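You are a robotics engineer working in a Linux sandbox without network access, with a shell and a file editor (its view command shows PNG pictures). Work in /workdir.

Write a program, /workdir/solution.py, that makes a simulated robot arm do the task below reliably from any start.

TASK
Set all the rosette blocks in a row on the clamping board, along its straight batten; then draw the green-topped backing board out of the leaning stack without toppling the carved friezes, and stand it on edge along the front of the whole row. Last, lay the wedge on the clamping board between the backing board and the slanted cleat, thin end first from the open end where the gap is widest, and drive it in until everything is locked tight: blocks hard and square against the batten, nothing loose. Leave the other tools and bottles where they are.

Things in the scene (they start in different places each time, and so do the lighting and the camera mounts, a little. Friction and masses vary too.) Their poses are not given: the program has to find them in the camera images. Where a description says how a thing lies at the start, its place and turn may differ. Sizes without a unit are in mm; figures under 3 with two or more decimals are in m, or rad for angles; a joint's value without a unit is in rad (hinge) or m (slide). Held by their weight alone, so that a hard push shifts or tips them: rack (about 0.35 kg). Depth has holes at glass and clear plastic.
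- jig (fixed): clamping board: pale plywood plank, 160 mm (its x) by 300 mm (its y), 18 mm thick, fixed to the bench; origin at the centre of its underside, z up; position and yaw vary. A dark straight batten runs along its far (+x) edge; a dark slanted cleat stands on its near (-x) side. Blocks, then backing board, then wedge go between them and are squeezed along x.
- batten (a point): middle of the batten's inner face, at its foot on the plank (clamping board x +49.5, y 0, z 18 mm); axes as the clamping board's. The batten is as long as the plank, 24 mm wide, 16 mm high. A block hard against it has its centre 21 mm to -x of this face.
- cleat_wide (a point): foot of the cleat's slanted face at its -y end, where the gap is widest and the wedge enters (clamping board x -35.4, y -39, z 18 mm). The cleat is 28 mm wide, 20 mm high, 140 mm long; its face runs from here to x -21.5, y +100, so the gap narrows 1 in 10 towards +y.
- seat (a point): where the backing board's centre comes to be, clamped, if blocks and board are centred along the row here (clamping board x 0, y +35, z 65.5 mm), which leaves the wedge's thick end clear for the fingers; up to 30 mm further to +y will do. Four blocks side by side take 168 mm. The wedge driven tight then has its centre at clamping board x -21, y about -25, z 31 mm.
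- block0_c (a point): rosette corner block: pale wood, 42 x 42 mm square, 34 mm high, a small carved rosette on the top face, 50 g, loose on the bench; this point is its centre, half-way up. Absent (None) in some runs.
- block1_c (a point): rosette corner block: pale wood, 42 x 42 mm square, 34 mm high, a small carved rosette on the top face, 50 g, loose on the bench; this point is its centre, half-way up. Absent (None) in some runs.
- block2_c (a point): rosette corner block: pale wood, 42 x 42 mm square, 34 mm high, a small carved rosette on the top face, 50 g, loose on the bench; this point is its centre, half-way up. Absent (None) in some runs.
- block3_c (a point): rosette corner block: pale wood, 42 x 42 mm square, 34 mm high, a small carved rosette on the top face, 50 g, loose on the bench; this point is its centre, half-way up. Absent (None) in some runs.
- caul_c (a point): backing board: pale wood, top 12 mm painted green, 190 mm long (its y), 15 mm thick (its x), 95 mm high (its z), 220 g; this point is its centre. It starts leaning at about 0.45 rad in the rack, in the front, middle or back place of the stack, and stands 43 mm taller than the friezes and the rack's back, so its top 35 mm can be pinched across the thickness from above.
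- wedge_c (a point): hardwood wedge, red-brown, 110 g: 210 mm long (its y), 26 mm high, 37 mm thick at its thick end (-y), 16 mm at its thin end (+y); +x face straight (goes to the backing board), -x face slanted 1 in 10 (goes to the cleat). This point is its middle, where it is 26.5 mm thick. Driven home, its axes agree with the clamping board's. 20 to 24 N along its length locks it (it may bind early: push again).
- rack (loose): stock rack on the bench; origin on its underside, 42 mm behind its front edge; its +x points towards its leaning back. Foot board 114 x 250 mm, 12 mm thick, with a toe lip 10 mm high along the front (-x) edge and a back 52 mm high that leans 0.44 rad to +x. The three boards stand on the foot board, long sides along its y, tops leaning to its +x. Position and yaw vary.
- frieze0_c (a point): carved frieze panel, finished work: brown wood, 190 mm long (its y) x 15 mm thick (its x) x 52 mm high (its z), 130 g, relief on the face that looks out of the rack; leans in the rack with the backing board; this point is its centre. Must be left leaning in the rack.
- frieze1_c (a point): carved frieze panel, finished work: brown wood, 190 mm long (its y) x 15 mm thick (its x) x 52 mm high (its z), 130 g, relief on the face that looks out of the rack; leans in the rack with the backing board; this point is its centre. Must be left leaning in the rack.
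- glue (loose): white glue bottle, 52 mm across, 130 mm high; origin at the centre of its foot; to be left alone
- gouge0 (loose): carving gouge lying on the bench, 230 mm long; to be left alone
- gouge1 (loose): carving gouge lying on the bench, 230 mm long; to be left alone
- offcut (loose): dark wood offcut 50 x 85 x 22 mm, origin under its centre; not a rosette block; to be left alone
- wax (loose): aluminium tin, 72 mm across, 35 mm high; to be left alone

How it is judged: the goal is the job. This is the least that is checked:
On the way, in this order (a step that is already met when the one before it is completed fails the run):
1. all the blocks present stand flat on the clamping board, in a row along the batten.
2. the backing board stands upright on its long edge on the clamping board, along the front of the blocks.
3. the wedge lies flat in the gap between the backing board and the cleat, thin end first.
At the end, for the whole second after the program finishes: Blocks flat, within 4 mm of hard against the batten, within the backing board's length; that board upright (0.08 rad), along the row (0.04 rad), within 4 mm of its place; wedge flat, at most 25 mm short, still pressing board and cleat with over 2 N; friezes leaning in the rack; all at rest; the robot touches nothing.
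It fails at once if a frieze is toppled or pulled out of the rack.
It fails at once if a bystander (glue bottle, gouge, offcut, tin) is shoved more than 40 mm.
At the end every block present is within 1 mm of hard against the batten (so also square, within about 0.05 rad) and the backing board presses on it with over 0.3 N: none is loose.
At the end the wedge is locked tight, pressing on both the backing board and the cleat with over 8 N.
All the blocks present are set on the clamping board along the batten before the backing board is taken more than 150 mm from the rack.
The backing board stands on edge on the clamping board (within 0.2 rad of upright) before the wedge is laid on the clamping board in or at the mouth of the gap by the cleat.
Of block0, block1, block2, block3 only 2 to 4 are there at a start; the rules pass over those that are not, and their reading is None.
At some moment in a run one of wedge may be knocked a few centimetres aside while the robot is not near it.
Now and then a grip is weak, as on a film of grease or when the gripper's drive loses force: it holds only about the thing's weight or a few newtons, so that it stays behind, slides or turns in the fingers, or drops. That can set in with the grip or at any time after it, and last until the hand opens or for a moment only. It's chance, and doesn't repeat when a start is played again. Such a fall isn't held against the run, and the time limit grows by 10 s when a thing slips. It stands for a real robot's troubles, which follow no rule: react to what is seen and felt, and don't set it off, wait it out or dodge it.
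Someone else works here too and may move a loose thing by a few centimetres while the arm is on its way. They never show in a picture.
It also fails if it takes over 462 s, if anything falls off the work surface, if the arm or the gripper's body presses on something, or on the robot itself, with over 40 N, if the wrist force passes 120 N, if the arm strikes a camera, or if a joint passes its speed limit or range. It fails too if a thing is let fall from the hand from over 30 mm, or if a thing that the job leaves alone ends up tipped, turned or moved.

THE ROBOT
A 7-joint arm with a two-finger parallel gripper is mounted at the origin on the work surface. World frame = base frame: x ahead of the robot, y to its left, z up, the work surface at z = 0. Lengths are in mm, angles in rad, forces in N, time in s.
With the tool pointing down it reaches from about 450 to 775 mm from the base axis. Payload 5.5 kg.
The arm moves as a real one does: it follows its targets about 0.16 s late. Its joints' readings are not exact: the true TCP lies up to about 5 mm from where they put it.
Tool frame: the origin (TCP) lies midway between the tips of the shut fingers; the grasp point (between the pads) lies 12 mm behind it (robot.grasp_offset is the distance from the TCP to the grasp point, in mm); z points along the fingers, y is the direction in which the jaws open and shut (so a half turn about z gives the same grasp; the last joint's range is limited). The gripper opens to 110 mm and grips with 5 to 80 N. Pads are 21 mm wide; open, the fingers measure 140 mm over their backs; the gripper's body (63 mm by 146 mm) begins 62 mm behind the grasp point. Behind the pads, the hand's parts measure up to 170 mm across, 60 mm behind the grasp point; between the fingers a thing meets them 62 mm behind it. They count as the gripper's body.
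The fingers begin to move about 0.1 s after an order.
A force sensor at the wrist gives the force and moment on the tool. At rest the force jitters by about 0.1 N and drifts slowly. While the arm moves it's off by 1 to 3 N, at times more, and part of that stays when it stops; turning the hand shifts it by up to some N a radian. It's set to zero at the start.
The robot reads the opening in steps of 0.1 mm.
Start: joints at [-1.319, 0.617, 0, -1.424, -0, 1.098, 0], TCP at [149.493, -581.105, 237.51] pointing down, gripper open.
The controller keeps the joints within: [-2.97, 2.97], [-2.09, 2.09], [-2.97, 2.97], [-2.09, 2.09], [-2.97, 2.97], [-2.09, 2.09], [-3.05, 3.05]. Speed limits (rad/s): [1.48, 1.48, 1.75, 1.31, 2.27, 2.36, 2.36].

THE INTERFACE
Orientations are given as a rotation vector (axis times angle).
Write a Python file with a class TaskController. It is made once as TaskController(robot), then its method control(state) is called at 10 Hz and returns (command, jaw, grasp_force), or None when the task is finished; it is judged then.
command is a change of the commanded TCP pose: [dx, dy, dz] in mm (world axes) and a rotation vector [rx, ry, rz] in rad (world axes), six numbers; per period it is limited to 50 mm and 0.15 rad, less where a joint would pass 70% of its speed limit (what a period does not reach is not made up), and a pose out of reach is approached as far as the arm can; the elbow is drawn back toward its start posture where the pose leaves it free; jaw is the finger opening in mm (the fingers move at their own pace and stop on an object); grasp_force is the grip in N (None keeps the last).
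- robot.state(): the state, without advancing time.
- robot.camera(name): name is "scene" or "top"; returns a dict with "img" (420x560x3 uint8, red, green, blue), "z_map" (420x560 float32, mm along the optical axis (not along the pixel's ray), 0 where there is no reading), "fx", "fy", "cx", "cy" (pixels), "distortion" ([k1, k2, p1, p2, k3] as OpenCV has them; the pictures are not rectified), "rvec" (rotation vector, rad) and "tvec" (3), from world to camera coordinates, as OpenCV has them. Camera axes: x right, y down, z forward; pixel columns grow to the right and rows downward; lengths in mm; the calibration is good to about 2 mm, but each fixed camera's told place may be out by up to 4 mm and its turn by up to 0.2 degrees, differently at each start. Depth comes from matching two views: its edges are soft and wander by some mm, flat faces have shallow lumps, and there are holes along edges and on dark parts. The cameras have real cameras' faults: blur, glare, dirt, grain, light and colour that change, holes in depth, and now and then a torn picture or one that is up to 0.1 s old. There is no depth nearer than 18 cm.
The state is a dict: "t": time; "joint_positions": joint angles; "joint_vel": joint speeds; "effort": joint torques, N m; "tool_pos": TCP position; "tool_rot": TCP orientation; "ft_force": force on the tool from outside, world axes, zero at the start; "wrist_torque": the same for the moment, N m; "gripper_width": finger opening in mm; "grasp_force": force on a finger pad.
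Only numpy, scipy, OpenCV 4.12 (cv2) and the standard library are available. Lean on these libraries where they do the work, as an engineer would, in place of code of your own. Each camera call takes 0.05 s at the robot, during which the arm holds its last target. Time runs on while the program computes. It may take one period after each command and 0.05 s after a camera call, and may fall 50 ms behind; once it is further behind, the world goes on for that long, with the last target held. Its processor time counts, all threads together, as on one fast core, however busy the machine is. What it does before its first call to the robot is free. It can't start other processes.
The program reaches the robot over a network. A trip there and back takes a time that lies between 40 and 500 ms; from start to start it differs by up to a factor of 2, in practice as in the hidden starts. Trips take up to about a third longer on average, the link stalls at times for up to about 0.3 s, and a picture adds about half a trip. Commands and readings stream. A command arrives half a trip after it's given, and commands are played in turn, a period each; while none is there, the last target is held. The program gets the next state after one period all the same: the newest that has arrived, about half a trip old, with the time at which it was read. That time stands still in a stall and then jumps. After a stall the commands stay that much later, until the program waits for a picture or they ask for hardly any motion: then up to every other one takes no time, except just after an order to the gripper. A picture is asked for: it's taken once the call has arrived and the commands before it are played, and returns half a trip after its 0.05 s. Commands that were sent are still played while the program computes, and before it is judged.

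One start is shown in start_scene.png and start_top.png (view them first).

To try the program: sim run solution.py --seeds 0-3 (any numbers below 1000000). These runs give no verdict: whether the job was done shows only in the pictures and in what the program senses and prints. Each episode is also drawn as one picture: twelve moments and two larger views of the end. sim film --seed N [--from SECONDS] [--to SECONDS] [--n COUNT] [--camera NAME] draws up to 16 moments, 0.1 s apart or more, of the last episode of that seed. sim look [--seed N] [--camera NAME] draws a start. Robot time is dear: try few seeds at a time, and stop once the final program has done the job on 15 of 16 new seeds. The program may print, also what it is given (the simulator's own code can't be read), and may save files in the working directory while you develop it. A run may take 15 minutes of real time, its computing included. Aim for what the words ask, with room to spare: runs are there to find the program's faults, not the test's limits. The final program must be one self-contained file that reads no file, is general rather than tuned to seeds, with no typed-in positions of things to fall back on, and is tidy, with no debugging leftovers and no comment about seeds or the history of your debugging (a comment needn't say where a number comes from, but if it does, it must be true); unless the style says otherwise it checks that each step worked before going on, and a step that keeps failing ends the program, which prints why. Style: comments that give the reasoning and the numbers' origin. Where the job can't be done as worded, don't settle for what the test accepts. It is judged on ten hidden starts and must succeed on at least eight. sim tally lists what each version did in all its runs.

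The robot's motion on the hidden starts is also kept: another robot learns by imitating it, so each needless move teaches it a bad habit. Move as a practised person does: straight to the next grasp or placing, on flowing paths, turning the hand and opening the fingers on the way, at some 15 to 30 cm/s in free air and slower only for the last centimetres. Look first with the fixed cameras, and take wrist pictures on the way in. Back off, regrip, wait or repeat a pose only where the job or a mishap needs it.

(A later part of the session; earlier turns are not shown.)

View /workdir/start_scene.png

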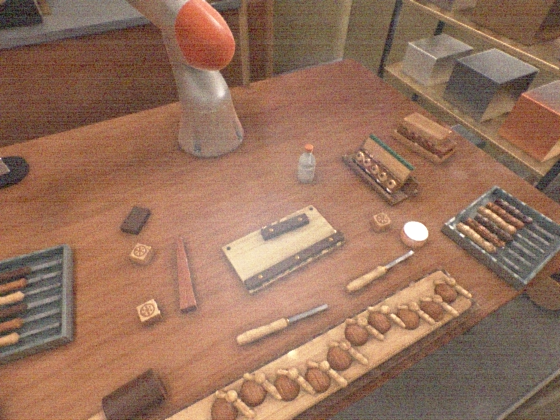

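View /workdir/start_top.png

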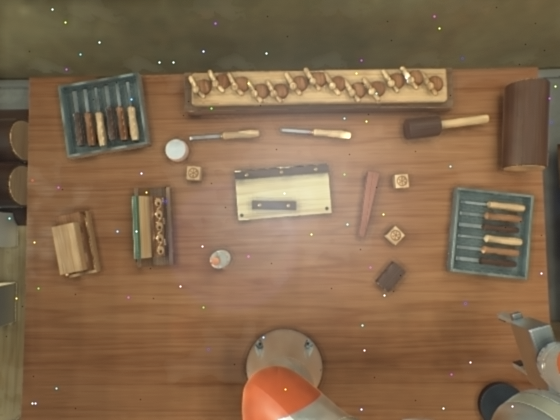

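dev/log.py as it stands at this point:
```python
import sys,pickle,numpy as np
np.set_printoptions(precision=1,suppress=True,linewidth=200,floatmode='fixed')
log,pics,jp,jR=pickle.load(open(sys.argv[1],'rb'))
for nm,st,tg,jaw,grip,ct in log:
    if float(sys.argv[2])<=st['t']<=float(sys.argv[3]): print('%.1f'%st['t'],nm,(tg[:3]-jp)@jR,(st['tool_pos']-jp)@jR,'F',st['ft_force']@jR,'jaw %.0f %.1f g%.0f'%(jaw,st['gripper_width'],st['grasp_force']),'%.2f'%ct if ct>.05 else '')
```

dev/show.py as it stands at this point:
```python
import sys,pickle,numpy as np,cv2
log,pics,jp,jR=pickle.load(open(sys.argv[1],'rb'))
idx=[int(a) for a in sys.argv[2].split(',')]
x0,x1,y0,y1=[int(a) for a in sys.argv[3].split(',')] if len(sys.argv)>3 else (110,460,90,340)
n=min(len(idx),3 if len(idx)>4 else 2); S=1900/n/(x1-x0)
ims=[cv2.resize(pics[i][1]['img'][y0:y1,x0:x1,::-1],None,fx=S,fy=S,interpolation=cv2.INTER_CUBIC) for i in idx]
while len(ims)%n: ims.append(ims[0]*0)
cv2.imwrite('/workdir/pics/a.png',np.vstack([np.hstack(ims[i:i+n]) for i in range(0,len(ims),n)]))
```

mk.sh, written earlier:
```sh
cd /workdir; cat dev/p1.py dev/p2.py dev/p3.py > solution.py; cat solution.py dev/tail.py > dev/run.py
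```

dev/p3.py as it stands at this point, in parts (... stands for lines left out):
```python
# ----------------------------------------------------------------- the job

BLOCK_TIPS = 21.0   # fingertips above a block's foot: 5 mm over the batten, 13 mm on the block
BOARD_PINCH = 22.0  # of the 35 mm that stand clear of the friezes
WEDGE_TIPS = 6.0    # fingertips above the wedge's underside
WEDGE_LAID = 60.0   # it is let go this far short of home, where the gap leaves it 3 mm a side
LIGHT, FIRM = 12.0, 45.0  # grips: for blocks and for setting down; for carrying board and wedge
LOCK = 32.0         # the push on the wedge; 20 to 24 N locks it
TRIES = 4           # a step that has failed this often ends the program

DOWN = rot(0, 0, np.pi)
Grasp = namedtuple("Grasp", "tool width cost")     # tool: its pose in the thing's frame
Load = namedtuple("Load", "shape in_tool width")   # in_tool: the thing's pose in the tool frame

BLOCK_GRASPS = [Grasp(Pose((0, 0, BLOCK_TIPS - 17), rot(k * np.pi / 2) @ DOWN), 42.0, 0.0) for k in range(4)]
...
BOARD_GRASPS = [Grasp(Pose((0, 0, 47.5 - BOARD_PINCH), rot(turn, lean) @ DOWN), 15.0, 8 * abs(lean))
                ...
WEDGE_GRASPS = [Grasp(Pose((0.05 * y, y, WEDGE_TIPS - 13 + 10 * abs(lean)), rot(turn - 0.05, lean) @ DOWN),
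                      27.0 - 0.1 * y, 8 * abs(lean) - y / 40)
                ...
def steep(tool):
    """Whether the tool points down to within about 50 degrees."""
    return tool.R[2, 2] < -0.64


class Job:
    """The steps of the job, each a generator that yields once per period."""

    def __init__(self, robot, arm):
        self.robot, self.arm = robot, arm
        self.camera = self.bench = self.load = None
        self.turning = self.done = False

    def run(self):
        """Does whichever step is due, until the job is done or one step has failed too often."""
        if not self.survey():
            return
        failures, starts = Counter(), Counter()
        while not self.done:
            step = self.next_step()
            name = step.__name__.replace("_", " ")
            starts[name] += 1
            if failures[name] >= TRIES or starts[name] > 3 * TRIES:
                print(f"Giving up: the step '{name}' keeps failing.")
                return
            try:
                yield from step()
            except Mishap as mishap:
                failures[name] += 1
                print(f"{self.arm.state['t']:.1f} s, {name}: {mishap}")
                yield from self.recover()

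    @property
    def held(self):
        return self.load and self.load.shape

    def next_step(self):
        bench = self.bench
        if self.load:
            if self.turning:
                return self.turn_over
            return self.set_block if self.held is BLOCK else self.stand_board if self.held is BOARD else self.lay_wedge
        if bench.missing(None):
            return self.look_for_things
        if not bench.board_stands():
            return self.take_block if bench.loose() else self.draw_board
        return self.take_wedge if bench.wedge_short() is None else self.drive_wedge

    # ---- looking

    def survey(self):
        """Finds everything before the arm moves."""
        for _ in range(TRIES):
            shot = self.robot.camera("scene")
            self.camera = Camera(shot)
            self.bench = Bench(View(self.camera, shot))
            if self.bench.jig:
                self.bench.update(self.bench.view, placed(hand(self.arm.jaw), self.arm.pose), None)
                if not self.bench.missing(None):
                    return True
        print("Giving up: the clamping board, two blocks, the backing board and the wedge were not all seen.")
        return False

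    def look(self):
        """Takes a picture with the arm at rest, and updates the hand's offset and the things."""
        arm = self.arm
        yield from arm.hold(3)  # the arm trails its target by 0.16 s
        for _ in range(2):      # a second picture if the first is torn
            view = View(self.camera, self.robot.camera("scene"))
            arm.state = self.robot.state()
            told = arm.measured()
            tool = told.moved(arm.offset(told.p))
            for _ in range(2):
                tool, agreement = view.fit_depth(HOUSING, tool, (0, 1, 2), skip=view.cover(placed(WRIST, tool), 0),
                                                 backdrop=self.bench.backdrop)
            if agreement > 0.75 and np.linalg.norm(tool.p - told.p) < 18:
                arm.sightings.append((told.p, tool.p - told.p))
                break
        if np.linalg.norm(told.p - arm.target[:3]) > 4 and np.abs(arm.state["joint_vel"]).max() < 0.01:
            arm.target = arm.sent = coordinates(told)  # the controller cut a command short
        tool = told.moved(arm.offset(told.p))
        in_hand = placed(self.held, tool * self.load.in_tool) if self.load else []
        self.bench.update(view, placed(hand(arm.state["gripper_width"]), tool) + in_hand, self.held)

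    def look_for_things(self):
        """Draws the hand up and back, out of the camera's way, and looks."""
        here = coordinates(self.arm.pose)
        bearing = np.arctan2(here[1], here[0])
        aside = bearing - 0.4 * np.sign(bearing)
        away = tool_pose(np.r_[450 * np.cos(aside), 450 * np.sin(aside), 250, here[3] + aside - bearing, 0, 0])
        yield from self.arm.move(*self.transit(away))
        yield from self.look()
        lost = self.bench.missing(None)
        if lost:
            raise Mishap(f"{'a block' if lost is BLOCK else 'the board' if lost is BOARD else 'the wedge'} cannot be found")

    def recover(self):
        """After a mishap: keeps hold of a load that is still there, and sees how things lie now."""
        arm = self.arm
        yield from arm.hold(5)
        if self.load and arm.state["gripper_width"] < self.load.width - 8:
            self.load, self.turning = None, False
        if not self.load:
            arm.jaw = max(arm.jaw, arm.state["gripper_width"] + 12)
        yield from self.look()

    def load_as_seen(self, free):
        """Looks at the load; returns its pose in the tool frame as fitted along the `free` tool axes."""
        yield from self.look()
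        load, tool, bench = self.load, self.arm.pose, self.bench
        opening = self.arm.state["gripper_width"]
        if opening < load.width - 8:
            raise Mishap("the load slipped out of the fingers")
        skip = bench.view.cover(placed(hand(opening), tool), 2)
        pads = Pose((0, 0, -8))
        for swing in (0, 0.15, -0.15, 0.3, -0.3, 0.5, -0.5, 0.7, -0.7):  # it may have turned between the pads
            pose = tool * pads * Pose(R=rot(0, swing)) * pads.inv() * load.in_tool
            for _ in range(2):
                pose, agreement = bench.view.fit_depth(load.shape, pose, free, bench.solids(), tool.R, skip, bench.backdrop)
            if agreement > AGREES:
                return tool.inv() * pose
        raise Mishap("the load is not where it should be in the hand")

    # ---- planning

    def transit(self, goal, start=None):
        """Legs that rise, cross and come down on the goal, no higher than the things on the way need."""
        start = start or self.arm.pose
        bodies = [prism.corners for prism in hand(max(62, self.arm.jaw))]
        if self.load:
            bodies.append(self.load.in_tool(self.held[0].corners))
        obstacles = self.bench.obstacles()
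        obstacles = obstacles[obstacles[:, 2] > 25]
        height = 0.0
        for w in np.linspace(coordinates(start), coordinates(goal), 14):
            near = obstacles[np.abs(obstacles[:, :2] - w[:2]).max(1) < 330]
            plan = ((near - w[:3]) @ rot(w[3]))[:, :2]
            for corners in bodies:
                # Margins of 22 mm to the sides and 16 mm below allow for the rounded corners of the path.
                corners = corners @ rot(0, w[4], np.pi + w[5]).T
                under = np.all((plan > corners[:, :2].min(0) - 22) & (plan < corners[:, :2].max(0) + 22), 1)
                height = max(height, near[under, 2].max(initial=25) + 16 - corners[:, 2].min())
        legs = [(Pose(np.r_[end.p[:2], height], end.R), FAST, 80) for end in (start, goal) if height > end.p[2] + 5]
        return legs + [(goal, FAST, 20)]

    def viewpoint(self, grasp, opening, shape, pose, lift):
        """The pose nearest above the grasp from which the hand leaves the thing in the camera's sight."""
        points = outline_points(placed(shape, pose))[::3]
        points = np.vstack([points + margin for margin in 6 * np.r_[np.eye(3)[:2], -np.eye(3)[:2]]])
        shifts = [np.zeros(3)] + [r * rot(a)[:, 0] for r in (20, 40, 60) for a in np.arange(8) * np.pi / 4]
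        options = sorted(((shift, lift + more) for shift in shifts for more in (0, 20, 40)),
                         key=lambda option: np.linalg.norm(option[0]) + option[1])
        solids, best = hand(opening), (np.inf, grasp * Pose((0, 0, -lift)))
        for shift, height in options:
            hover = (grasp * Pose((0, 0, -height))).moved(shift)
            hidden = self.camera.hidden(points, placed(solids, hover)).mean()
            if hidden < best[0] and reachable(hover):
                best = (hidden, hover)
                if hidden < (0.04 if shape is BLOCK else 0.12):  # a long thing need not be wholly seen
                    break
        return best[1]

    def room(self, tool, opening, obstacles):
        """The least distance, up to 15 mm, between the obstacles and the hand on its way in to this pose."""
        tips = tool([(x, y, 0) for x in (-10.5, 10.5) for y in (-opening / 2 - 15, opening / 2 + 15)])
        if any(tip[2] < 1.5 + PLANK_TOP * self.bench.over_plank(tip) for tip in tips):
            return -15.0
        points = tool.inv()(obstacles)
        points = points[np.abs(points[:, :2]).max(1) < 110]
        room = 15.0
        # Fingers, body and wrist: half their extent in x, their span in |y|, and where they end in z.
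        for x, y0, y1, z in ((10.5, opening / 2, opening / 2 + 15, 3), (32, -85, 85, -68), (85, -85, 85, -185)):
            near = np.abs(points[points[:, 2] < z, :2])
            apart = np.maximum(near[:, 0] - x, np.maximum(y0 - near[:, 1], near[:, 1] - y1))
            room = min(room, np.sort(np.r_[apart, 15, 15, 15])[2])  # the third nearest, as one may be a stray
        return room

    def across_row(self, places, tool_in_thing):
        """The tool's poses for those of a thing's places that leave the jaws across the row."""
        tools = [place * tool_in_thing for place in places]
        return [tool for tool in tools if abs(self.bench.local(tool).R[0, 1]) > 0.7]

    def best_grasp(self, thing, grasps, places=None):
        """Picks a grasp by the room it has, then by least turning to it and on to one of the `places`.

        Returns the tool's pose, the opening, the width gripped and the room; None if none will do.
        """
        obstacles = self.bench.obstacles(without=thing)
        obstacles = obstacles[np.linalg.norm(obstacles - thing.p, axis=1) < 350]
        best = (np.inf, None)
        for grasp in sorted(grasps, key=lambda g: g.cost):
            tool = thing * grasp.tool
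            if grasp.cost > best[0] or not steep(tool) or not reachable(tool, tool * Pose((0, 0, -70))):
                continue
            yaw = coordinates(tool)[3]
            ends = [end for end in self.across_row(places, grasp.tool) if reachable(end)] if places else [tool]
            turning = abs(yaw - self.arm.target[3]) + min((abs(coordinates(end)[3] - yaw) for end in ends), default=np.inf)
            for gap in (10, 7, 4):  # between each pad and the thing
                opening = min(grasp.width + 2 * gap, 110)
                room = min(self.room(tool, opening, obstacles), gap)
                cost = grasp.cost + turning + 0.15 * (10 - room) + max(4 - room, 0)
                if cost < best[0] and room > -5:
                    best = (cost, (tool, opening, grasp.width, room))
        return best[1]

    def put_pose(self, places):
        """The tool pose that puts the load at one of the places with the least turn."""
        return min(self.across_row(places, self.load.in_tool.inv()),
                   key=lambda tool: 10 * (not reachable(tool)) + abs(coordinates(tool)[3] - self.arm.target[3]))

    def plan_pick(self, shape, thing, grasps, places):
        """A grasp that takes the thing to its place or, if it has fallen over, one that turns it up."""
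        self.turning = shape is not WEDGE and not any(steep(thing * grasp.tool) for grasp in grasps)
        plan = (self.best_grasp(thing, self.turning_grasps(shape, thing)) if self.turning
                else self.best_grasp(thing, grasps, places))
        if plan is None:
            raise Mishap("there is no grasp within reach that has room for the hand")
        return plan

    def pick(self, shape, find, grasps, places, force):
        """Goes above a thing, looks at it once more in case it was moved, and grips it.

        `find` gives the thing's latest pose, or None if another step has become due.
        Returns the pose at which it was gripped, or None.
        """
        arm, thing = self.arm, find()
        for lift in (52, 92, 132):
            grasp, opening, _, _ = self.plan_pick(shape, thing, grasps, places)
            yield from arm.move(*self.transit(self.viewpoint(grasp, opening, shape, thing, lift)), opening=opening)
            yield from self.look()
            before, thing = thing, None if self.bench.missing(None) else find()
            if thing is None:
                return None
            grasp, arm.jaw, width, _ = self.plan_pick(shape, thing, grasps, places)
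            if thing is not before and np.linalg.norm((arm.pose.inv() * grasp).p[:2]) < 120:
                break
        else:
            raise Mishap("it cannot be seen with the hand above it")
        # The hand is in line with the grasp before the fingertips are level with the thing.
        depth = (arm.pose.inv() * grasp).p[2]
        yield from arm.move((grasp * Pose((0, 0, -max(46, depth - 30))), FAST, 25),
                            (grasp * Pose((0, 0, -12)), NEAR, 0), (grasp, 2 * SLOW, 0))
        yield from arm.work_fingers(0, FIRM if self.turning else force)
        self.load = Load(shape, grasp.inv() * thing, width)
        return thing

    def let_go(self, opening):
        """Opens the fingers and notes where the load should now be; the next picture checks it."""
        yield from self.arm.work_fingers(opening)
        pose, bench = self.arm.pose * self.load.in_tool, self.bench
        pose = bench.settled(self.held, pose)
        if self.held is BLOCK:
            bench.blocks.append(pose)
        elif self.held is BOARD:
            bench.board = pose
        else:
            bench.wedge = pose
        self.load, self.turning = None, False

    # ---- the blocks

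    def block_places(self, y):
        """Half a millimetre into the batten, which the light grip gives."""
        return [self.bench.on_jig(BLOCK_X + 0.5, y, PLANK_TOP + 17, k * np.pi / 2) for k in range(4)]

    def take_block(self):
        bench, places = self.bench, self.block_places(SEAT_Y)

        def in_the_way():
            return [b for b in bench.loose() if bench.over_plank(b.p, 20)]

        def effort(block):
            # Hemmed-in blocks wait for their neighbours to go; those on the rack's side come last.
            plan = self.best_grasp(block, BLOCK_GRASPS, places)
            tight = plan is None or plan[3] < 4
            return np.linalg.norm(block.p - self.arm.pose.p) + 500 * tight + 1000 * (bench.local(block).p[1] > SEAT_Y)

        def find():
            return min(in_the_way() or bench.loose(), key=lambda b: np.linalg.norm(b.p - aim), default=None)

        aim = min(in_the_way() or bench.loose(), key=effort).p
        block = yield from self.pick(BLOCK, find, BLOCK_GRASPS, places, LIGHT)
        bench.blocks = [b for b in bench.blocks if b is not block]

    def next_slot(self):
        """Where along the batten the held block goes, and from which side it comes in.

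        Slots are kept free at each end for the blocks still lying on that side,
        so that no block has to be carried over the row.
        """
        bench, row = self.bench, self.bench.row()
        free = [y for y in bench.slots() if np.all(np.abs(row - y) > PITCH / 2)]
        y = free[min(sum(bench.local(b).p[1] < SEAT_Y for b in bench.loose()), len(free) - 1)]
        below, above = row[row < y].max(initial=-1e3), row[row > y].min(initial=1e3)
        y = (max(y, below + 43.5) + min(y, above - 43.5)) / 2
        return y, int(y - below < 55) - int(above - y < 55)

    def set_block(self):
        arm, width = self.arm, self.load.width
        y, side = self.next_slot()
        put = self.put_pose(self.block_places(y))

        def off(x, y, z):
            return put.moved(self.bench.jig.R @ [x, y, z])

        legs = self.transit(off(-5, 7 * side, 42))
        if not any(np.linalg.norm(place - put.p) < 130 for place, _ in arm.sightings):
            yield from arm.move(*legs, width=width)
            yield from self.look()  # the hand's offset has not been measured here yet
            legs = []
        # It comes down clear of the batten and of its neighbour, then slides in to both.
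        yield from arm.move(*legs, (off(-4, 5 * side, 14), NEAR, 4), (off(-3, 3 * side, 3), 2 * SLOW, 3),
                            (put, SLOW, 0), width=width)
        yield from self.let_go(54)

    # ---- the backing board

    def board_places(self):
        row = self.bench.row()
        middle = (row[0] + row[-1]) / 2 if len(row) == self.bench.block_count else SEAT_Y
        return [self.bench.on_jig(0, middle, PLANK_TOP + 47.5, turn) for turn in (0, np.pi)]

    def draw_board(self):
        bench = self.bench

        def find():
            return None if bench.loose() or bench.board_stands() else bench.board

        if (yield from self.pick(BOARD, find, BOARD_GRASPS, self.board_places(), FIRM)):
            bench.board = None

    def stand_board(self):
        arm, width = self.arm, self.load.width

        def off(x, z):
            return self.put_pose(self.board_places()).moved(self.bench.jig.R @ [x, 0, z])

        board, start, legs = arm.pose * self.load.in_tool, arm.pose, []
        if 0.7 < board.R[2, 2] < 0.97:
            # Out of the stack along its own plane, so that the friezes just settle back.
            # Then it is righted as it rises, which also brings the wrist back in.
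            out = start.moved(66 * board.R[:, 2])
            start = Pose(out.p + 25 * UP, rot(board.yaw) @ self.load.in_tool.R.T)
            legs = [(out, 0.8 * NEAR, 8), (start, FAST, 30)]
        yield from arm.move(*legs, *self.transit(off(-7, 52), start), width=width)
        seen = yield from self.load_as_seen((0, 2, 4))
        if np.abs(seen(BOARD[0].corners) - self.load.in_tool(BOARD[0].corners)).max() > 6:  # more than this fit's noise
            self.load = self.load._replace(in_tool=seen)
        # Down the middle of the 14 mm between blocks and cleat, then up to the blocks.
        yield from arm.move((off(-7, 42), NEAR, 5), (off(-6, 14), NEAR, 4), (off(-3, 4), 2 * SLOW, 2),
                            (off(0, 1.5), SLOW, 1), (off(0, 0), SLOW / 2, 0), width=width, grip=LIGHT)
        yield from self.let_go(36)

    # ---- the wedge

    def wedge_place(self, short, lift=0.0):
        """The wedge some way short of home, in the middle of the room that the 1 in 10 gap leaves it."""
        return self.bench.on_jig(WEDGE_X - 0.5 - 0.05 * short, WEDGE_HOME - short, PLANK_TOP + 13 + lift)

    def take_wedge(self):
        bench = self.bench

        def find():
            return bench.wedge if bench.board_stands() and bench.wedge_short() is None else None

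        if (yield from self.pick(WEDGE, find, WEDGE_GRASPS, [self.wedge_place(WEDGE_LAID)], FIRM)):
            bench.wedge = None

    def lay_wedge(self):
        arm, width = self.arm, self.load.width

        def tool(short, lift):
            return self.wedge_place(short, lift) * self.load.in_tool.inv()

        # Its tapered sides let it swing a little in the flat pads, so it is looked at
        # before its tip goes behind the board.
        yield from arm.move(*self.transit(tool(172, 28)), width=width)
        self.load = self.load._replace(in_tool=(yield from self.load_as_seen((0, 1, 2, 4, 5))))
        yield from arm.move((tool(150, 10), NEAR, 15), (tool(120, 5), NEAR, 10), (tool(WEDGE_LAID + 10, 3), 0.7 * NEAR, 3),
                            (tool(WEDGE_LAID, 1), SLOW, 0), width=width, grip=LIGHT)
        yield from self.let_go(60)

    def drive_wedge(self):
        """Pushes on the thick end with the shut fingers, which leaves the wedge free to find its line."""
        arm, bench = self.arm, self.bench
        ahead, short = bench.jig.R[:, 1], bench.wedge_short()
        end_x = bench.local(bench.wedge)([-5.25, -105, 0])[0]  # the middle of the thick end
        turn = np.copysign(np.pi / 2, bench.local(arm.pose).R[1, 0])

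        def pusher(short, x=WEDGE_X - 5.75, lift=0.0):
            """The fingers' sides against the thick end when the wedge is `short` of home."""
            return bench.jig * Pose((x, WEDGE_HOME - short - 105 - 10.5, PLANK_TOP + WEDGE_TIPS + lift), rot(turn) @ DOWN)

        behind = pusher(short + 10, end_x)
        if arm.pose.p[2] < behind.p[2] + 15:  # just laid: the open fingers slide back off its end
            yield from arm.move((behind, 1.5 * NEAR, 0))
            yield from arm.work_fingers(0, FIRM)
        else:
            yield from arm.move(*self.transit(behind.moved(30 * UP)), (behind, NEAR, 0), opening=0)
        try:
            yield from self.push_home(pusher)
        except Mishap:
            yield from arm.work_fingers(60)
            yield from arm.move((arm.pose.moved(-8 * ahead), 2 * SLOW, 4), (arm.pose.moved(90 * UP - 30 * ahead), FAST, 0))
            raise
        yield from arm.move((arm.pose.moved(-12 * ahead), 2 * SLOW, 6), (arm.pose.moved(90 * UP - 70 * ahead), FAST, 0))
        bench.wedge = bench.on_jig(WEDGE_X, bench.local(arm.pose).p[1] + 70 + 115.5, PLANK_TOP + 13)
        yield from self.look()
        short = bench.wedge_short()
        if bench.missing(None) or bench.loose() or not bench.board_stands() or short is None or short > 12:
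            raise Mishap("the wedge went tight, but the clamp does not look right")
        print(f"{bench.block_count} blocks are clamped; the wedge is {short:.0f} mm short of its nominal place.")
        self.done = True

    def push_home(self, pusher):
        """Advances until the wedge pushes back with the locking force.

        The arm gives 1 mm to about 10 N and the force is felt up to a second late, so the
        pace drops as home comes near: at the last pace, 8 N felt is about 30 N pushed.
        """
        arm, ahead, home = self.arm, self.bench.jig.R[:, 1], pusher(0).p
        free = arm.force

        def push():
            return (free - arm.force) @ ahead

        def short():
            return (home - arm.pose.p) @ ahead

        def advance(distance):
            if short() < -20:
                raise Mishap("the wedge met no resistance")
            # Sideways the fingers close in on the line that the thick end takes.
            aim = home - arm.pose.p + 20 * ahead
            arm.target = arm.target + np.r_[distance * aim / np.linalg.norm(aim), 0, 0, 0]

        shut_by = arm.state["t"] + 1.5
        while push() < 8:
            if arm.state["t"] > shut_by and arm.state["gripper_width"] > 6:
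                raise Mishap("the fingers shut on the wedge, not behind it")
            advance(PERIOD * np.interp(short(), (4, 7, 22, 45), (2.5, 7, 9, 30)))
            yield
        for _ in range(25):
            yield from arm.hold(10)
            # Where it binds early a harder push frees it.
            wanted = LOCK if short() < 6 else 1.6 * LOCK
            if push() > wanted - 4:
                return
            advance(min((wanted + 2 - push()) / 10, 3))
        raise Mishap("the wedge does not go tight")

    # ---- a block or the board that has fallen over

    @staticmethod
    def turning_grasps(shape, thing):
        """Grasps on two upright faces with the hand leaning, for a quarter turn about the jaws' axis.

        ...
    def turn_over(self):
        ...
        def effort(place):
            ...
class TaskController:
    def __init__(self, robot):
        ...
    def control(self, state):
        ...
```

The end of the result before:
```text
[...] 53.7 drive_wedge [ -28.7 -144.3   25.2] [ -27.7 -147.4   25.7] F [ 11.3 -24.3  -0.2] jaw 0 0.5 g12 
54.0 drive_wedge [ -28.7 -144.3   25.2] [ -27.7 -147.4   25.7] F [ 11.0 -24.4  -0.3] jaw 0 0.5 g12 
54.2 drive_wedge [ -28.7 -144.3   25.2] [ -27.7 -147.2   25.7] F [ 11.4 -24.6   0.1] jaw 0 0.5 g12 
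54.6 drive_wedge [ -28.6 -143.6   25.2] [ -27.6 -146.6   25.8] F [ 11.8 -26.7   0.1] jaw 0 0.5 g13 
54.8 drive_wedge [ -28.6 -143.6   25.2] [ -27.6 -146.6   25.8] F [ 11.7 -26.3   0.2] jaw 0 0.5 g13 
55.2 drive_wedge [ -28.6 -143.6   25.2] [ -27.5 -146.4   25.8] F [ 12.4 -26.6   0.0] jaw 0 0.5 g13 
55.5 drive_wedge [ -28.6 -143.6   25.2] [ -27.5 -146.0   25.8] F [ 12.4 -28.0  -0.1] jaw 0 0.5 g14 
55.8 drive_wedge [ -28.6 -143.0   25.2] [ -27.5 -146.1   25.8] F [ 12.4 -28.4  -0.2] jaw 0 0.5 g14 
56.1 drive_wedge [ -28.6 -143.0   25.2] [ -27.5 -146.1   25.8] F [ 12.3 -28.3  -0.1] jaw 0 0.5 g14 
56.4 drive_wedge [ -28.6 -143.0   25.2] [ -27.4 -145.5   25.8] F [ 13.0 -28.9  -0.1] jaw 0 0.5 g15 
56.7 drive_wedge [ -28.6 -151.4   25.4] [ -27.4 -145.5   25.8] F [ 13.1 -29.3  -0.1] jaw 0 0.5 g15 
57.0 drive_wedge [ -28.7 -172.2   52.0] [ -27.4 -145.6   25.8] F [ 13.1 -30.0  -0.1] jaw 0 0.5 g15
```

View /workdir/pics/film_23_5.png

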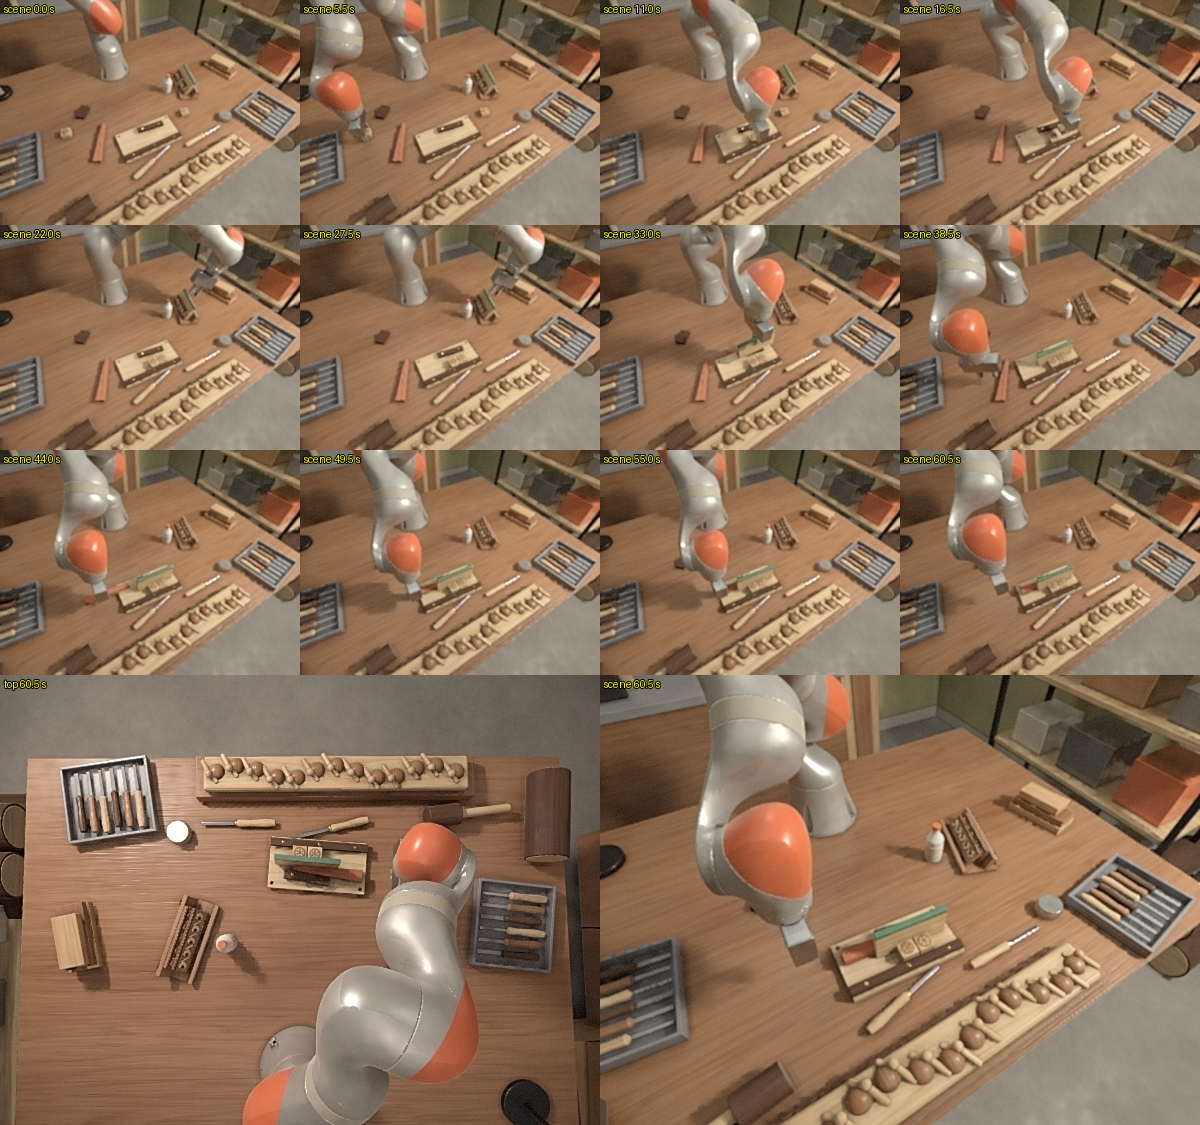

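```bash
cd /workdir; python3 dev/log.py exp/r_612_-64.pkl 43.9 52.3 | awk 'NR%2==0';python3 dev/log.py exp/r_530_-32.pkl 82 84.8 | awk 'NR%2==0'; python3 dev/show.py exp/r_612_-64.pkl 7,8,9,10 170,330,190,300
```

View /workdir/pics/a.png

```text
44.0 lay_wedge [ -30.7 -179.6   33.5] [ -33.3 -219.4   54.6] F [ 1.1  0.0 -1.4] jaw 0 28.9 g45 
44.2 lay_wedge [ -29.7 -160.5   31.0] [ -33.2 -218.2   53.7] F [ 1.2 -0.1 -1.1] jaw 0 28.9 g45 
44.4 lay_wedge [ -28.8 -145.3   30.4] [ -32.7 -212.3   49.2] F [ 0.9 -0.8 -1.1] jaw 0 28.9 g45 
44.6 lay_wedge [ -28.0 -130.0   30.0] [ -31.5 -193.4   38.1] F [ 1.9 -0.6 -0.7] jaw 0 28.9 g45 
44.8 lay_wedge [ -27.2 -115.5   29.5] [ -30.5 -176.3   33.3] F [ 2.1 -0.5 -1.2] jaw 0 28.9 g45 
45.0 lay_wedge [ -26.8 -109.3   28.6] [ -29.5 -157.2   31.0] F [ 1.2 -0.3 -1.8] jaw 0 29.3 g12 
45.2 lay_wedge [ -26.5 -104.3   27.7] [ -28.7 -142.3   30.3] F [ 0.4 -0.2 -1.2] jaw 0 29.3 g12 
45.4 lay_wedge [ -26.5 -104.3   27.7] [ -27.8 -126.5   29.8] F [ 2.0  0.4 -0.9] jaw 0 29.3 g12 
45.6 lay_wedge [ -26.5 -104.3   27.7] [ -27.2 -115.8   29.3] F [ 1.4  0.4 -1.1] jaw 60 29.3 g12 
45.8 drive_wedge [ -26.6 -107.4   27.6] [ -26.9 -109.2   28.5] F [ 1.2 -0.1 -1.3] jaw 60 29.3 g12 
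45.9 drive_wedge [ -27.6 -131.2   27.0] [ -26.7 -106.2   27.9] F [ 1.0  0.4 -1.2] jaw 60 29.3 g12 
46.2 drive_wedge [ -28.9 -161.9   26.3] [ -26.5 -104.4   27.6] F [ 1.3 -0.2  0.3] jaw 60 43.5 g0 
46.4 drive_wedge [ -30.2 -192.1   25.6] [ -26.5 -104.3   27.7] F [0.9 0.0 0.2] jaw 60 59.0 g0 
46.6 drive_wedge [ -30.9 -209.6   25.2] [ -26.7 -111.2   27.5] F [ 1.5  1.8 -0.3] jaw 60 60.0 g0 
46.8 drive_wedge [ -31.0 -211.8   25.1] [ -27.4 -129.3   27.1] F [1.6 0.6 1.1] jaw 60 60.0 g0 
47.0 drive_wedge [ -31.0 -211.8   25.1] [ -28.7 -162.8   26.3] F [ 1.1 -0.5 -0.9] jaw 0 60.0 g0 
47.1 drive_wedge [ -31.0 -211.8   25.1] [ -29.6 -182.7   25.8] F [ 0.9 -0.2 -0.4] jaw 0 60.0 g0 
47.4 drive_wedge [ -30.8 -205.8   25.1] [ -30.8 -207.5   25.2] F [ 1.3  0.1 -0.6] jaw 0 60.0 g0 
47.6 drive_wedge [ -30.6 -199.8   25.1] [ -31.0 -211.6   25.2] F [1.1 0.2 0.1] jaw 0 60.0 g0 
47.8 drive_wedge [ -30.4 -193.9   25.1] [ -31.0 -211.8   25.2] F [1.1 0.4 0.2] jaw 0 24.4 g0 
48.0 drive_wedge [ -30.2 -187.9   25.1] [ -31.0 -211.0   25.1] F [ 1.0 -0.1  0.3] jaw 0 0.5 g0 
48.2 drive_wedge [ -30.0 -182.0   25.1] [ -30.8 -205.1   25.2] F [1.2 0.0 0.2] jaw 0 0.5 g0 
48.4 drive_wedge [ -29.8 -177.2   25.1] [ -30.6 -199.9   25.2] F [ 0.8 -0.1 -0.3] jaw 0 0.5 g0 
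48.6 drive_wedge [ -29.7 -173.1   25.1] [ -30.4 -194.5   25.1] F [ 0.9 -0.5  0.5] jaw 0 0.5 g0 
48.8 drive_wedge [ -29.6 -169.8   25.1] [ -30.2 -187.5   25.1] F [ 1.0 -1.1  0.3] jaw 0 0.5 g0 
49.0 drive_wedge [ -29.5 -167.0   25.1] [ -30.0 -181.8   25.1] F [ 0.7 -0.2 -0.1] jaw 0 0.5 g0 
49.1 drive_wedge [ -29.4 -164.8   25.1] [ -29.9 -179.1   25.1] F [ 1.4 -0.2  0.1] jaw 0 0.5 g0 
49.4 drive_wedge [ -29.3 -162.9   25.1] [ -29.7 -172.9   25.1] F [ 1.3 -0.4  0.4] jaw 0 0.5 g0 
49.6 drive_wedge [ -29.3 -161.1   25.1] [ -29.6 -169.7   25.1] F [ 0.9 -0.4 -0.0] jaw 0 0.5 g0 
49.8 drive_wedge [ -29.2 -159.4   25.1] [ -29.5 -167.1   25.1] F [ 1.4 -1.5  0.1] jaw 0 0.5 g1 
50.0 drive_wedge [ -29.1 -157.7   25.1] [ -29.3 -164.7   25.2] F [ 1.7 -2.2 -0.5] jaw 0 0.5 g1 
50.2 drive_wedge [ -29.1 -156.1   25.1] [ -29.3 -163.5   25.2] F [ 1.8 -1.9 -0.6] jaw 0 0.5 g1 
50.4 drive_wedge [ -29.0 -154.5   25.1] [ -29.2 -161.5   25.2] F [ 1.8 -2.1 -0.5] jaw 0 0.5 g1 
50.5 drive_wedge [ -29.0 -153.0   25.1] [ -29.1 -160.3   25.2] F [ 1.8 -2.3 -0.6] jaw 0 0.5 g1 
50.8 drive_wedge [ -28.9 -151.5   25.1] [ -29.1 -157.9   25.2] F [ 2.2 -2.4 -0.6] jaw 0 0.5 g1 
51.0 drive_wedge [ -28.9 -150.0   25.2] [ -29.0 -156.2   25.2] F [ 2.4 -2.5 -0.8] jaw 0 0.5 g1 
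51.2 drive_wedge [ -28.8 -148.6   25.2] [ -28.9 -154.9   25.2] F [ 2.7 -3.8 -0.5] jaw 0 0.5 g2 
51.4 drive_wedge [ -28.8 -147.4   25.2] [ -28.7 -153.4   25.3] F [ 4.3 -6.4 -0.7] jaw 0 0.5 g3 
51.6 drive_wedge [ -28.8 -146.9   25.2] [ -28.5 -152.1   25.4] F [ 5.9 -8.8 -0.3] jaw 0 0.5 g5 
51.8 drive_wedge [ -28.8 -146.9   25.2] [ -28.3 -151.1   25.4] F [  7.0 -11.3  -0.5] jaw 0 0.5 g6 
52.0 drive_wedge [ -28.8 -146.9   25.2] [ -28.1 -149.7   25.5] F [  8.7 -14.6  -0.3] jaw 0 0.5 g7 
52.2 drive_wedge [ -28.8 -146.9   25.2] [ -27.9 -148.7   25.6] F [  9.8 -17.3  -0.3] jaw 0 0.5 g9 
82.2 drive_wedge [ -31.6 -142.4   26.0] [ -31.3 -145.1   26.1] F [ 4.2 -6.4 -0.2] jaw 0 0.5 g3 
82.4 drive_wedge [ -31.6 -141.9   26.0] [ -31.4 -144.5   26.1] F [ 3.7 -5.5  0.2] jaw 0 0.5 g2 
82.5 drive_wedge [ -31.6 -141.4   26.0] [ -31.3 -144.2   26.1] F [ 4.3 -6.3  0.0] jaw 0 0.5 g3 
82.8 drive_wedge [ -31.5 -140.9   26.0] [ -31.2 -143.7   26.1] F [ 4.6 -7.1 -0.2] jaw 0 0.5 g3 
82.9 drive_wedge [ -31.5 -140.4   26.0] [ -31.2 -143.5   26.1] F [ 4.6 -7.4 -0.5] jaw 0 0.5 g3 
83.1 drive_wedge [ -31.5 -140.1   26.0] [ -31.1 -143.0   26.2] F [  5.2 -10.4  -0.4] jaw 0 0.5 g5 
83.3 drive_wedge [ -31.5 -140.1   26.0] [ -31.1 -142.8   26.2] F [  4.9 -15.4  -0.6] jaw 0 0.5 g7 
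83.6 drive_wedge [ -31.5 -140.1   26.0] [ -31.1 -142.6   26.2] F [  4.5 -20.4  -0.9] jaw 0 0.5 g10 
83.7 drive_wedge [ -31.5 -140.1   26.0] [ -31.1 -142.5   26.2] F [  3.9 -24.9  -0.9] jaw 0 0.5 g12 
84.0 drive_wedge [ -31.5 -140.1   26.0] [ -31.1 -142.4   26.3] F [  3.8 -29.7  -1.9] jaw 0 0.5 g14 
84.2 drive_wedge [ -31.5 -143.1   26.0] [ -31.1 -142.4   26.3] F [  3.5 -30.7  -1.6] jaw 0 0.5 g15 
84.4 drive_wedge [ -31.5 -153.9   29.1] [ -31.1 -142.5   26.3] F [  3.2 -31.7  -1.5] jaw 0 0.5 g15 
84.5 drive_wedge [ -31.6 -169.4   52.7] [ -31.1 -142.5   26.3] F [  3.2 -31.7  -1.7] jaw 0 0.5 g15 
84.8 drive_wedge [ -31.6 -191.6   87.2] [ -31.1 -142.4   26.3] F [  3.3 -30.2  -1.5] jaw 0 0.5 g15
```

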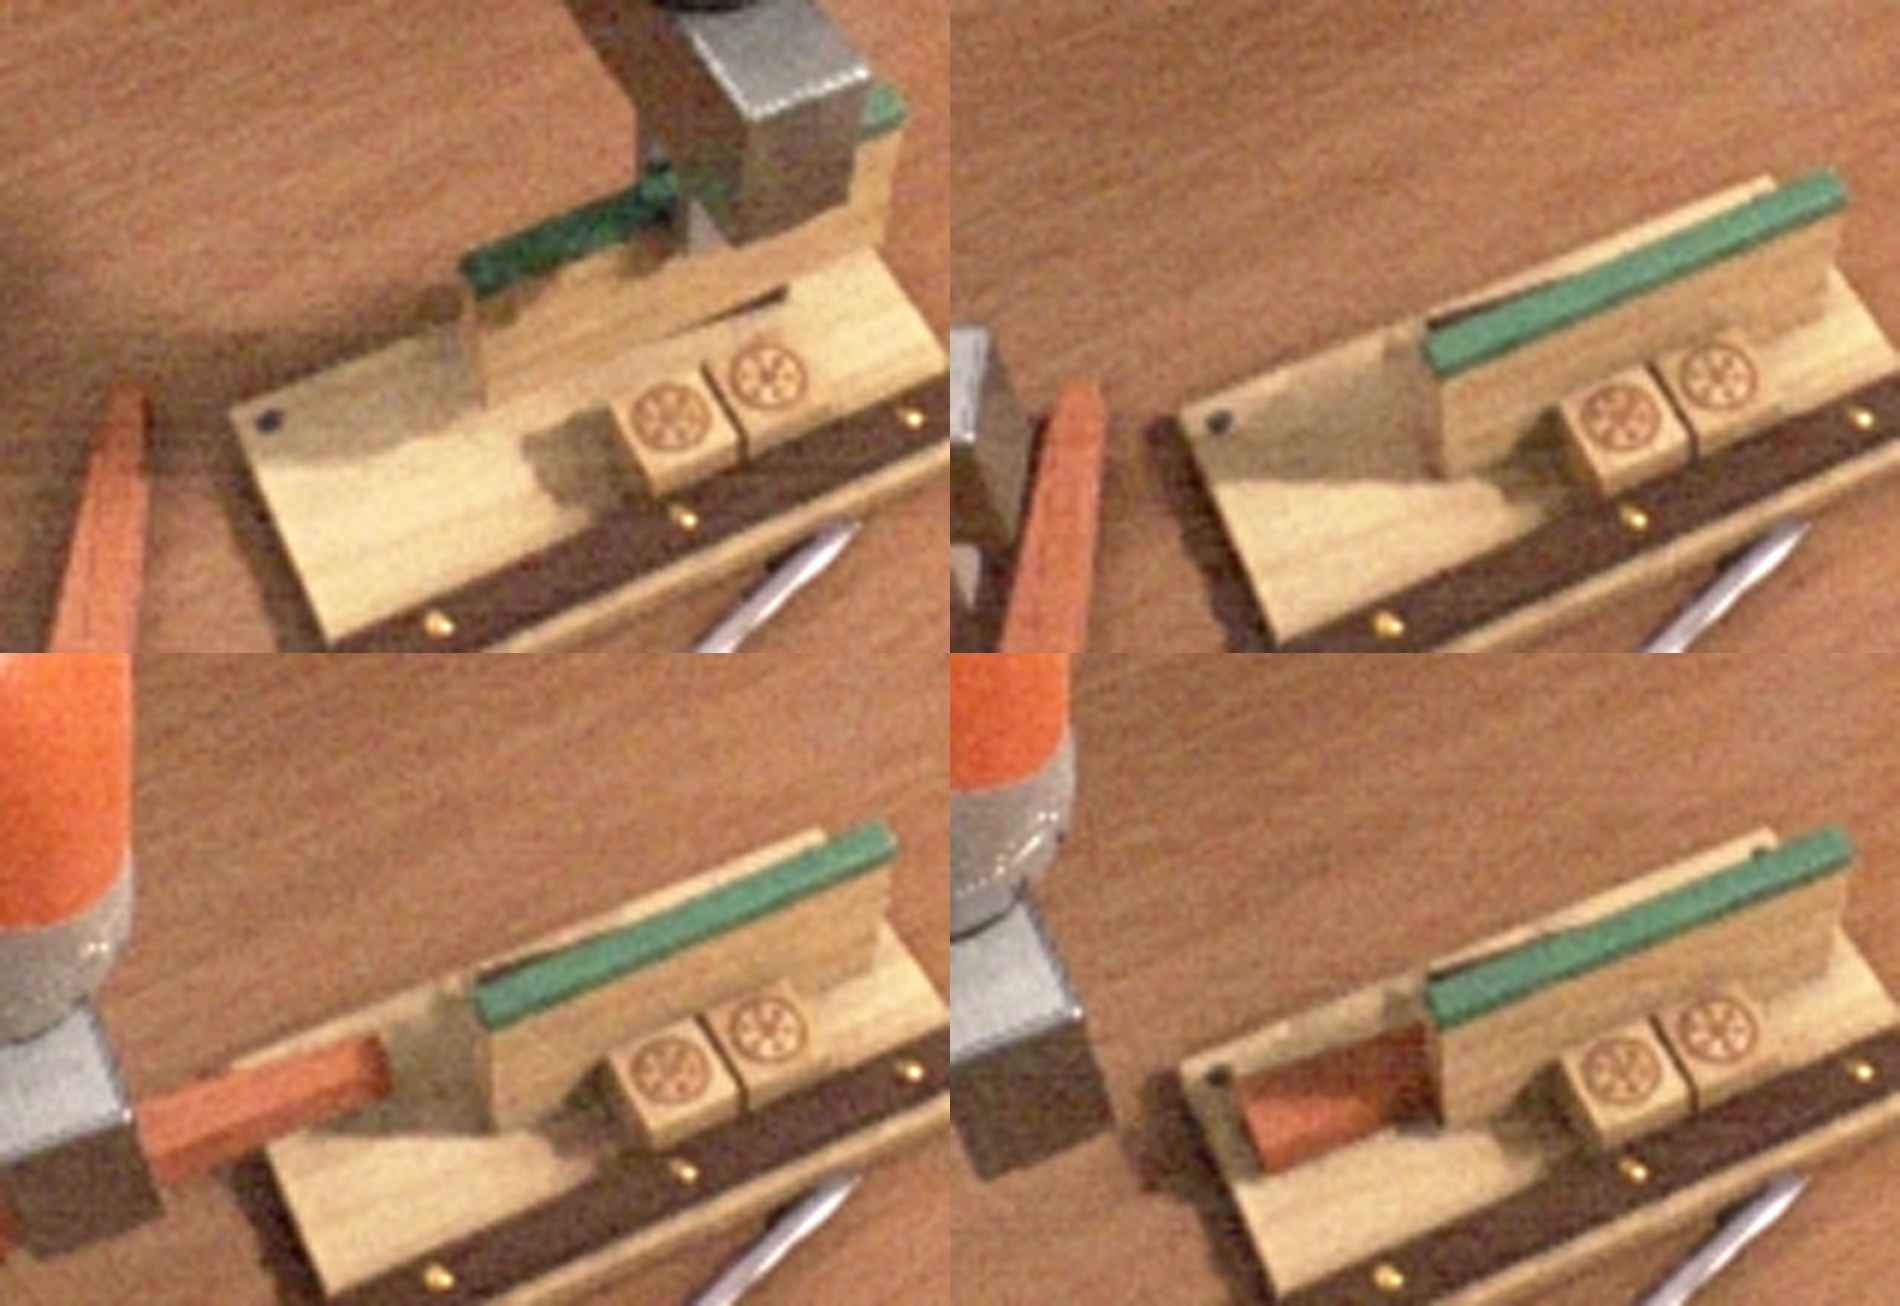

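```bash
cd /workdir; python3 - <<'E'
s=open('/workdir/dev/p3.py').read()
a=s.index('    def drive_wedge'); b=s.index('    # ---- a block or the board that has fallen')
s=s[:a]+'''    def drive_wedge(self):
        """Pushes on the thick end with the shut fingers, which leaves the wedge free to find its line."""
        arm, bench = self.arm, self.bench
        ahead, (x, y, _) = bench.jig.R[:, 1], bench.local(bench.wedge)([-5.25, -105, 0])  # middle of the thick end
        turn = np.copysign(np.pi / 2, bench.local(arm.pose).R[1, 0])
        behind = bench.jig * Pose((x, y - 20, PLANK_TOP + WEDGE_TIPS), rot(turn) @ DOWN)
        if arm.pose.p[2] < behind.p[2] + 15:  # just laid: the open fingers slide back off its end
            yield from arm.move((behind, 1.5 * NEAR, 0))
            yield from arm.work_fingers(0, FIRM)
        else:
            yield from arm.move(*self.transit(behind.moved(30 * UP)), (behind, NEAR, 0), opening=0)
        try:
            yield from self.push_home()
        except Mishap:
            yield from arm.work_fingers(60)
            yield from arm.move((arm.pose.moved(-8 * ahead), 2 * SLOW, 4), (arm.pose.moved(90 * UP - 30 * ahead), FAST, 0))
            raise
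        bench.wedge = bench.on_jig(WEDGE_X, WEDGE_HOME - self.pusher_short(), PLANK_TOP + 13)
        yield from arm.move((arm.pose.moved(-12 * ahead), 2 * SLOW, 6), (arm.pose.moved(90 * UP - 70 * ahead), FAST, 0))
        yield from self.look()
        short = bench.wedge_short()
        if bench.missing(None) or bench.loose() or not bench.board_stands() or short is None or short > 12:
            raise Mishap("the wedge went tight, but the clamp does not look right")
        print(f"{bench.block_count} blocks are clamped; the wedge is {abs(short):.1f} mm from its nominal place.")
        self.done = True

    def pusher_short(self):
        """How far short of home a wedge is whose thick end the fingers touch: half a wedge and half a pad ahead."""
        return WEDGE_HOME - (self.bench.local(self.arm.pose).p[1] + 105 + 10.5)

    def push_home(self):
        """Advances until the wedge pushes back with the locking force, and with none sideways.

        The arm gives 1 mm to about 10 N and the force is felt up to a second late, so the
        pace drops as home comes near: at the last pace, 8 N felt is about 30 N pushed.
        """
        arm, axes = self.arm, self.bench.jig.R

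        def advance(along, across):
            if self.pusher_short() < -20:
                raise Mishap("the wedge met no resistance")
            arm.target = arm.target + np.r_[axes @ [across, along, 0], 0, 0, 0]

        # The sensor's bias is read on the first stretch, over which the wedge runs free.
        free, shut_by, push = [], arm.state["t"] + 1.5, 0.0
        while push < 8:
            if arm.state["t"] <= shut_by:
                free.append(arm.force)
            elif arm.state["gripper_width"] > 6:
                raise Mishap("the fingers shut on the wedge, not behind it")
            # Towards the end the wedge rides the cleat, at 1 in 10, and the fingers go with it.
            short = self.pusher_short()
            step = PERIOD * np.interp(short, (4, 7, 22, 45), (2.5, 7, 9, 30))
            advance(step, step * (0.1 if short < 25 else 0.02))
            yield
            push = (np.median(free, 0) - arm.force) @ axes[:, 1]
        for _ in range(25):
            yield from arm.hold(10)
            side, push, _ = (np.median(free, 0) - arm.force) @ axes
            wanted = LOCK if self.pusher_short() < 3 else 1.4 * LOCK  # where it binds early, it is pushed harder
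            if push > wanted - 3 and abs(side) < 4.5:
                return
            # Friction on the fingers can hold the wedge askew, where it jams without clamping, so they give way.
            advance(np.clip((wanted + 3 - push) / 10, 0, 3), -side / 11)
        raise Mishap("the wedge does not go tight")

'''+s[b:]
s=s.replace('''        if np.abs(seen(BOARD[0].corners) - self.load.in_tool(BOARD[0].corners)).max() > 6:  # more than this fit's noise
            self.load = self.load._replace(in_tool=seen)
''','''        slip = self.load.in_tool.inv() * seen
        if abs(slip.p[2]) < 7 and abs(slip.R[1, 2]) < 0.05:
            # Short of a real slip, its height and level are better known from how it stood in the rack.
            seen = self.load.in_tool * Pose((0, slip.p[1], 0))
        self.load = self.load._replace(in_tool=seen)
''')
s=s.replace("(off(0, 1.5), SLOW, 1), (off(0, 0), SLOW / 2, 0)","(off(0, 2), SLOW, 1), (off(0, 0.5), SLOW / 2, 0)")
s=s.replace("LOCK = 32.0","LOCK = 33.0")
open('/workdir/dev/p3.py','w').write(s)
E
cat > dev/probe.py <<'E'

_run=Job.run
def _r(self):
    yield from _run(self)
    if not self.done: return
    arm,b=self.arm,self.bench; row=b.row(); yield from arm.hold(20)
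    for y,sg in ((row[0],1),(row[-1],-1)):
        P=lambda d,z=38: b.jig*Pose((43,y-sg*(21+15.25-d),z),rot(np.pi)@DOWN)
        yield from arm.move((arm.pose.moved([0,0,150-arm.pose.p[2]]),FAST,20),(P(-5,150),FAST,20),(P(-5),NEAR,0)); yield from arm.hold(12); f0=arm.force; F=[]
        yield from arm.move((P(-1.5),20,0))
        for i in range(34):
            if i<20: arm.target=arm.target+np.r_[b.jig.R[:,1]*sg*.2,0,0,0]
            yield; F.append((f0-arm.force)@b.jig.R[:,1]*sg)
        print('probe',np.array(F[8::2]).round(1))
        yield from arm.move((P(-6),30,0))
Job.run=_r
E
sh dev/mk.sh; cat dev/run.py dev/probe.py > dev/run2.py; sim run dev/run2.py --seeds 5,7
```

```text
seed 5: ran (72.83 s, 1.22 s of it while the program computed)
  peaks (forces smoothed over 0.04 s; joint_speed as a share of its limit): {'wrist_N': 35.13, 'joint_speed': 0.53}; upsets: ['wedge knocked at 19.8 s']
  printed:
    3.7 look#1 off [ 1.44 -1.7  -2.54] row  loose 2 board True wedge True
    8.5 look#2 off [ 0.19  0.66 -2.69] row  loose 1 board True wedge True
    12.7 look#3 off [-1.1  -0.42 -2.07] row 28/12/0.01 loose 1 board True wedge True
    21.1 look#4 off [-2.38 -1.11 -2.82] row 28/12/-0.01 29/54/-0.04 loose 0 board True wedge True
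    27.5 look#5 off [ 1.44  0.88 -3.44] row 28/12/0.01 29/54/-0.04 loose 0 board False wedge True
       in hand [0.   1.17 3.89] [ 0.04 -0.    0.  ]
    32.5 look#6 off [ 1.99  0.23 -2.39] row 28/12/-0.00 29/54/-0.04 loose 0 board [-1.77 34.7  65.5   0.01] wedge True
    37.0 look#7 off [ 1.12  1.1  -1.21] row 28/12/0.00 30/59/-0.08 loose 0 board [-1.75 34.76 65.5   0.01] wedge False
       in hand [ 0.74 -1.75 -0.5 ] [ 0.   -0.    0.01]
    52.7 look#8 off [ 1.92  1.01 -1.75] row 29/13/-0.01 29/54/-0.03 loose 0 board [-0.75 35.   65.5  -0.01] wedge -2.368664426685605
    2 blocks are clamped; the wedge is 2.4 mm from its nominal place.
    probe [ 0.3 -0.1  0.1  0.1  0.1  0.  -0.1  3.6  7.1  8.9  9.3  9.3  9.3]
    probe [15.3 15.3 15.5 15.5 17.7 21.5 24.8 27.7  9.   8.9  8.9  9.1  9.3]
    weak []
    drive_wedge [ 3. 37.  6.] take_block [14.  3. 16.] set_block [3. 4. 2.] draw_board [3. 3. 4.] stand_board [4. 3. 6.] take_wedge [ 4.  3. 16.] lay_wedge [3. 3. 3.] /workdir/exp/r_612_-64.pkl
seed 7: ran (90.79 s, 1.96 s of it while the program computed)
  peaks (forces smoothed over 0.04 s; joint_speed as a share of its limit): {'wrist_N': 36.82, 'joint_speed': 0.52}; upsets: ['wedge knocked at 11.9 s']
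  printed:
    4.0 look#1 off [-2.48  4.07 -2.47] row  loose 3 board True wedge True
    9.4 look#2 off [-3.42  4.91 -2.93] row  loose 2 board True wedge True
    14.5 look#3 off [-2.2   5.66 -2.71] row 28/81/-0.01 loose 2 board True wedge True
    23.4 look#4 off [-1.82  4.5  -2.37] row 28/81/0.01 28/35/-0.01 loose 1 board True wedge True
    32.7 look#5 off [-2.42  5.56 -2.11] row 29/78/-0.07 28/35/0.01 28/-12/0.00 loose 0 board True wedge True
    38.7 look#6 off [-1.55  5.2  -3.95] row 29/78/-0.06 29/35/-0.08 29/-12/-0.01 loose 0 board False wedge True
       in hand [0.   5.14 2.41] [-0.  0. -0.]
    43.9 look#7 off [-1.74  4.11 -1.08] row 29/81/0.00 28/33/-0.03 29/-12/0.01 loose 0 board [-1.18 34.31 65.5  -3.14] wedge True
    46.8 s, lay wedge: the load slipped out of the fingers
    48.3 look#8 off [-2.32  4.84 -1.74] row 28/81/0.00 28/33/0.01 28/-12/0.00 loose 0 board [-1.6  34.27 65.5  -3.14] wedge True
    50.8 look#9 off [-1.49  3.65 -1.38] row 29/80/-0.11 28/35/0.01 28/-12/0.02 loose 0 board [-1.71 33.88 65.5  -3.14] wedge True
    55.9 look#10 off [-2.11  4.55 -1.66] row 28/80/-0.08 28/33/0.01 28/-12/-0.01 loose 0 board [-1.6  33.98 65.5  -3.14] wedge False
       in hand [-0.37  0.24  0.16] [-0.01  0.    0.  ]
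    70.6 look#11 off [-1.28  5.31 -2.  ] row 28/81/-0.08 28/34/-0.10 29/-12/0.00 loose 0 board [-1.24 33.66 65.5  -3.14] wedge -0.5855141328852937
    3 blocks are clamped; the wedge is 0.6 mm from its nominal place.
    probe [-0.  -0.1 -0.1  0.1  0.1 -0.1  3.5  7.4  9.4 11.8 12.1 12.  12.2]
    probe [ 0.2  0.2  4.1  6.8  8.3  9.6 10.3 10.8 11.1 11.4 11.2 11.4 11.2]
    weak []
    drive_wedge [ 5. 38.  5.] take_block [21.  5. 12.] set_block [3. 4. 3.] draw_board [23.  4. 18.] stand_board [3. 3. 5.] take_wedge [7. 3. 4.] lay_wedge [3. 3. 4.] /workdir/exp/r_555_62.pkl
seed 5 drawn, picture: /workdir/pics/film_25_5.png
seed 7 drawn, picture: /workdir/pics/film_25_7.png
2 run
```

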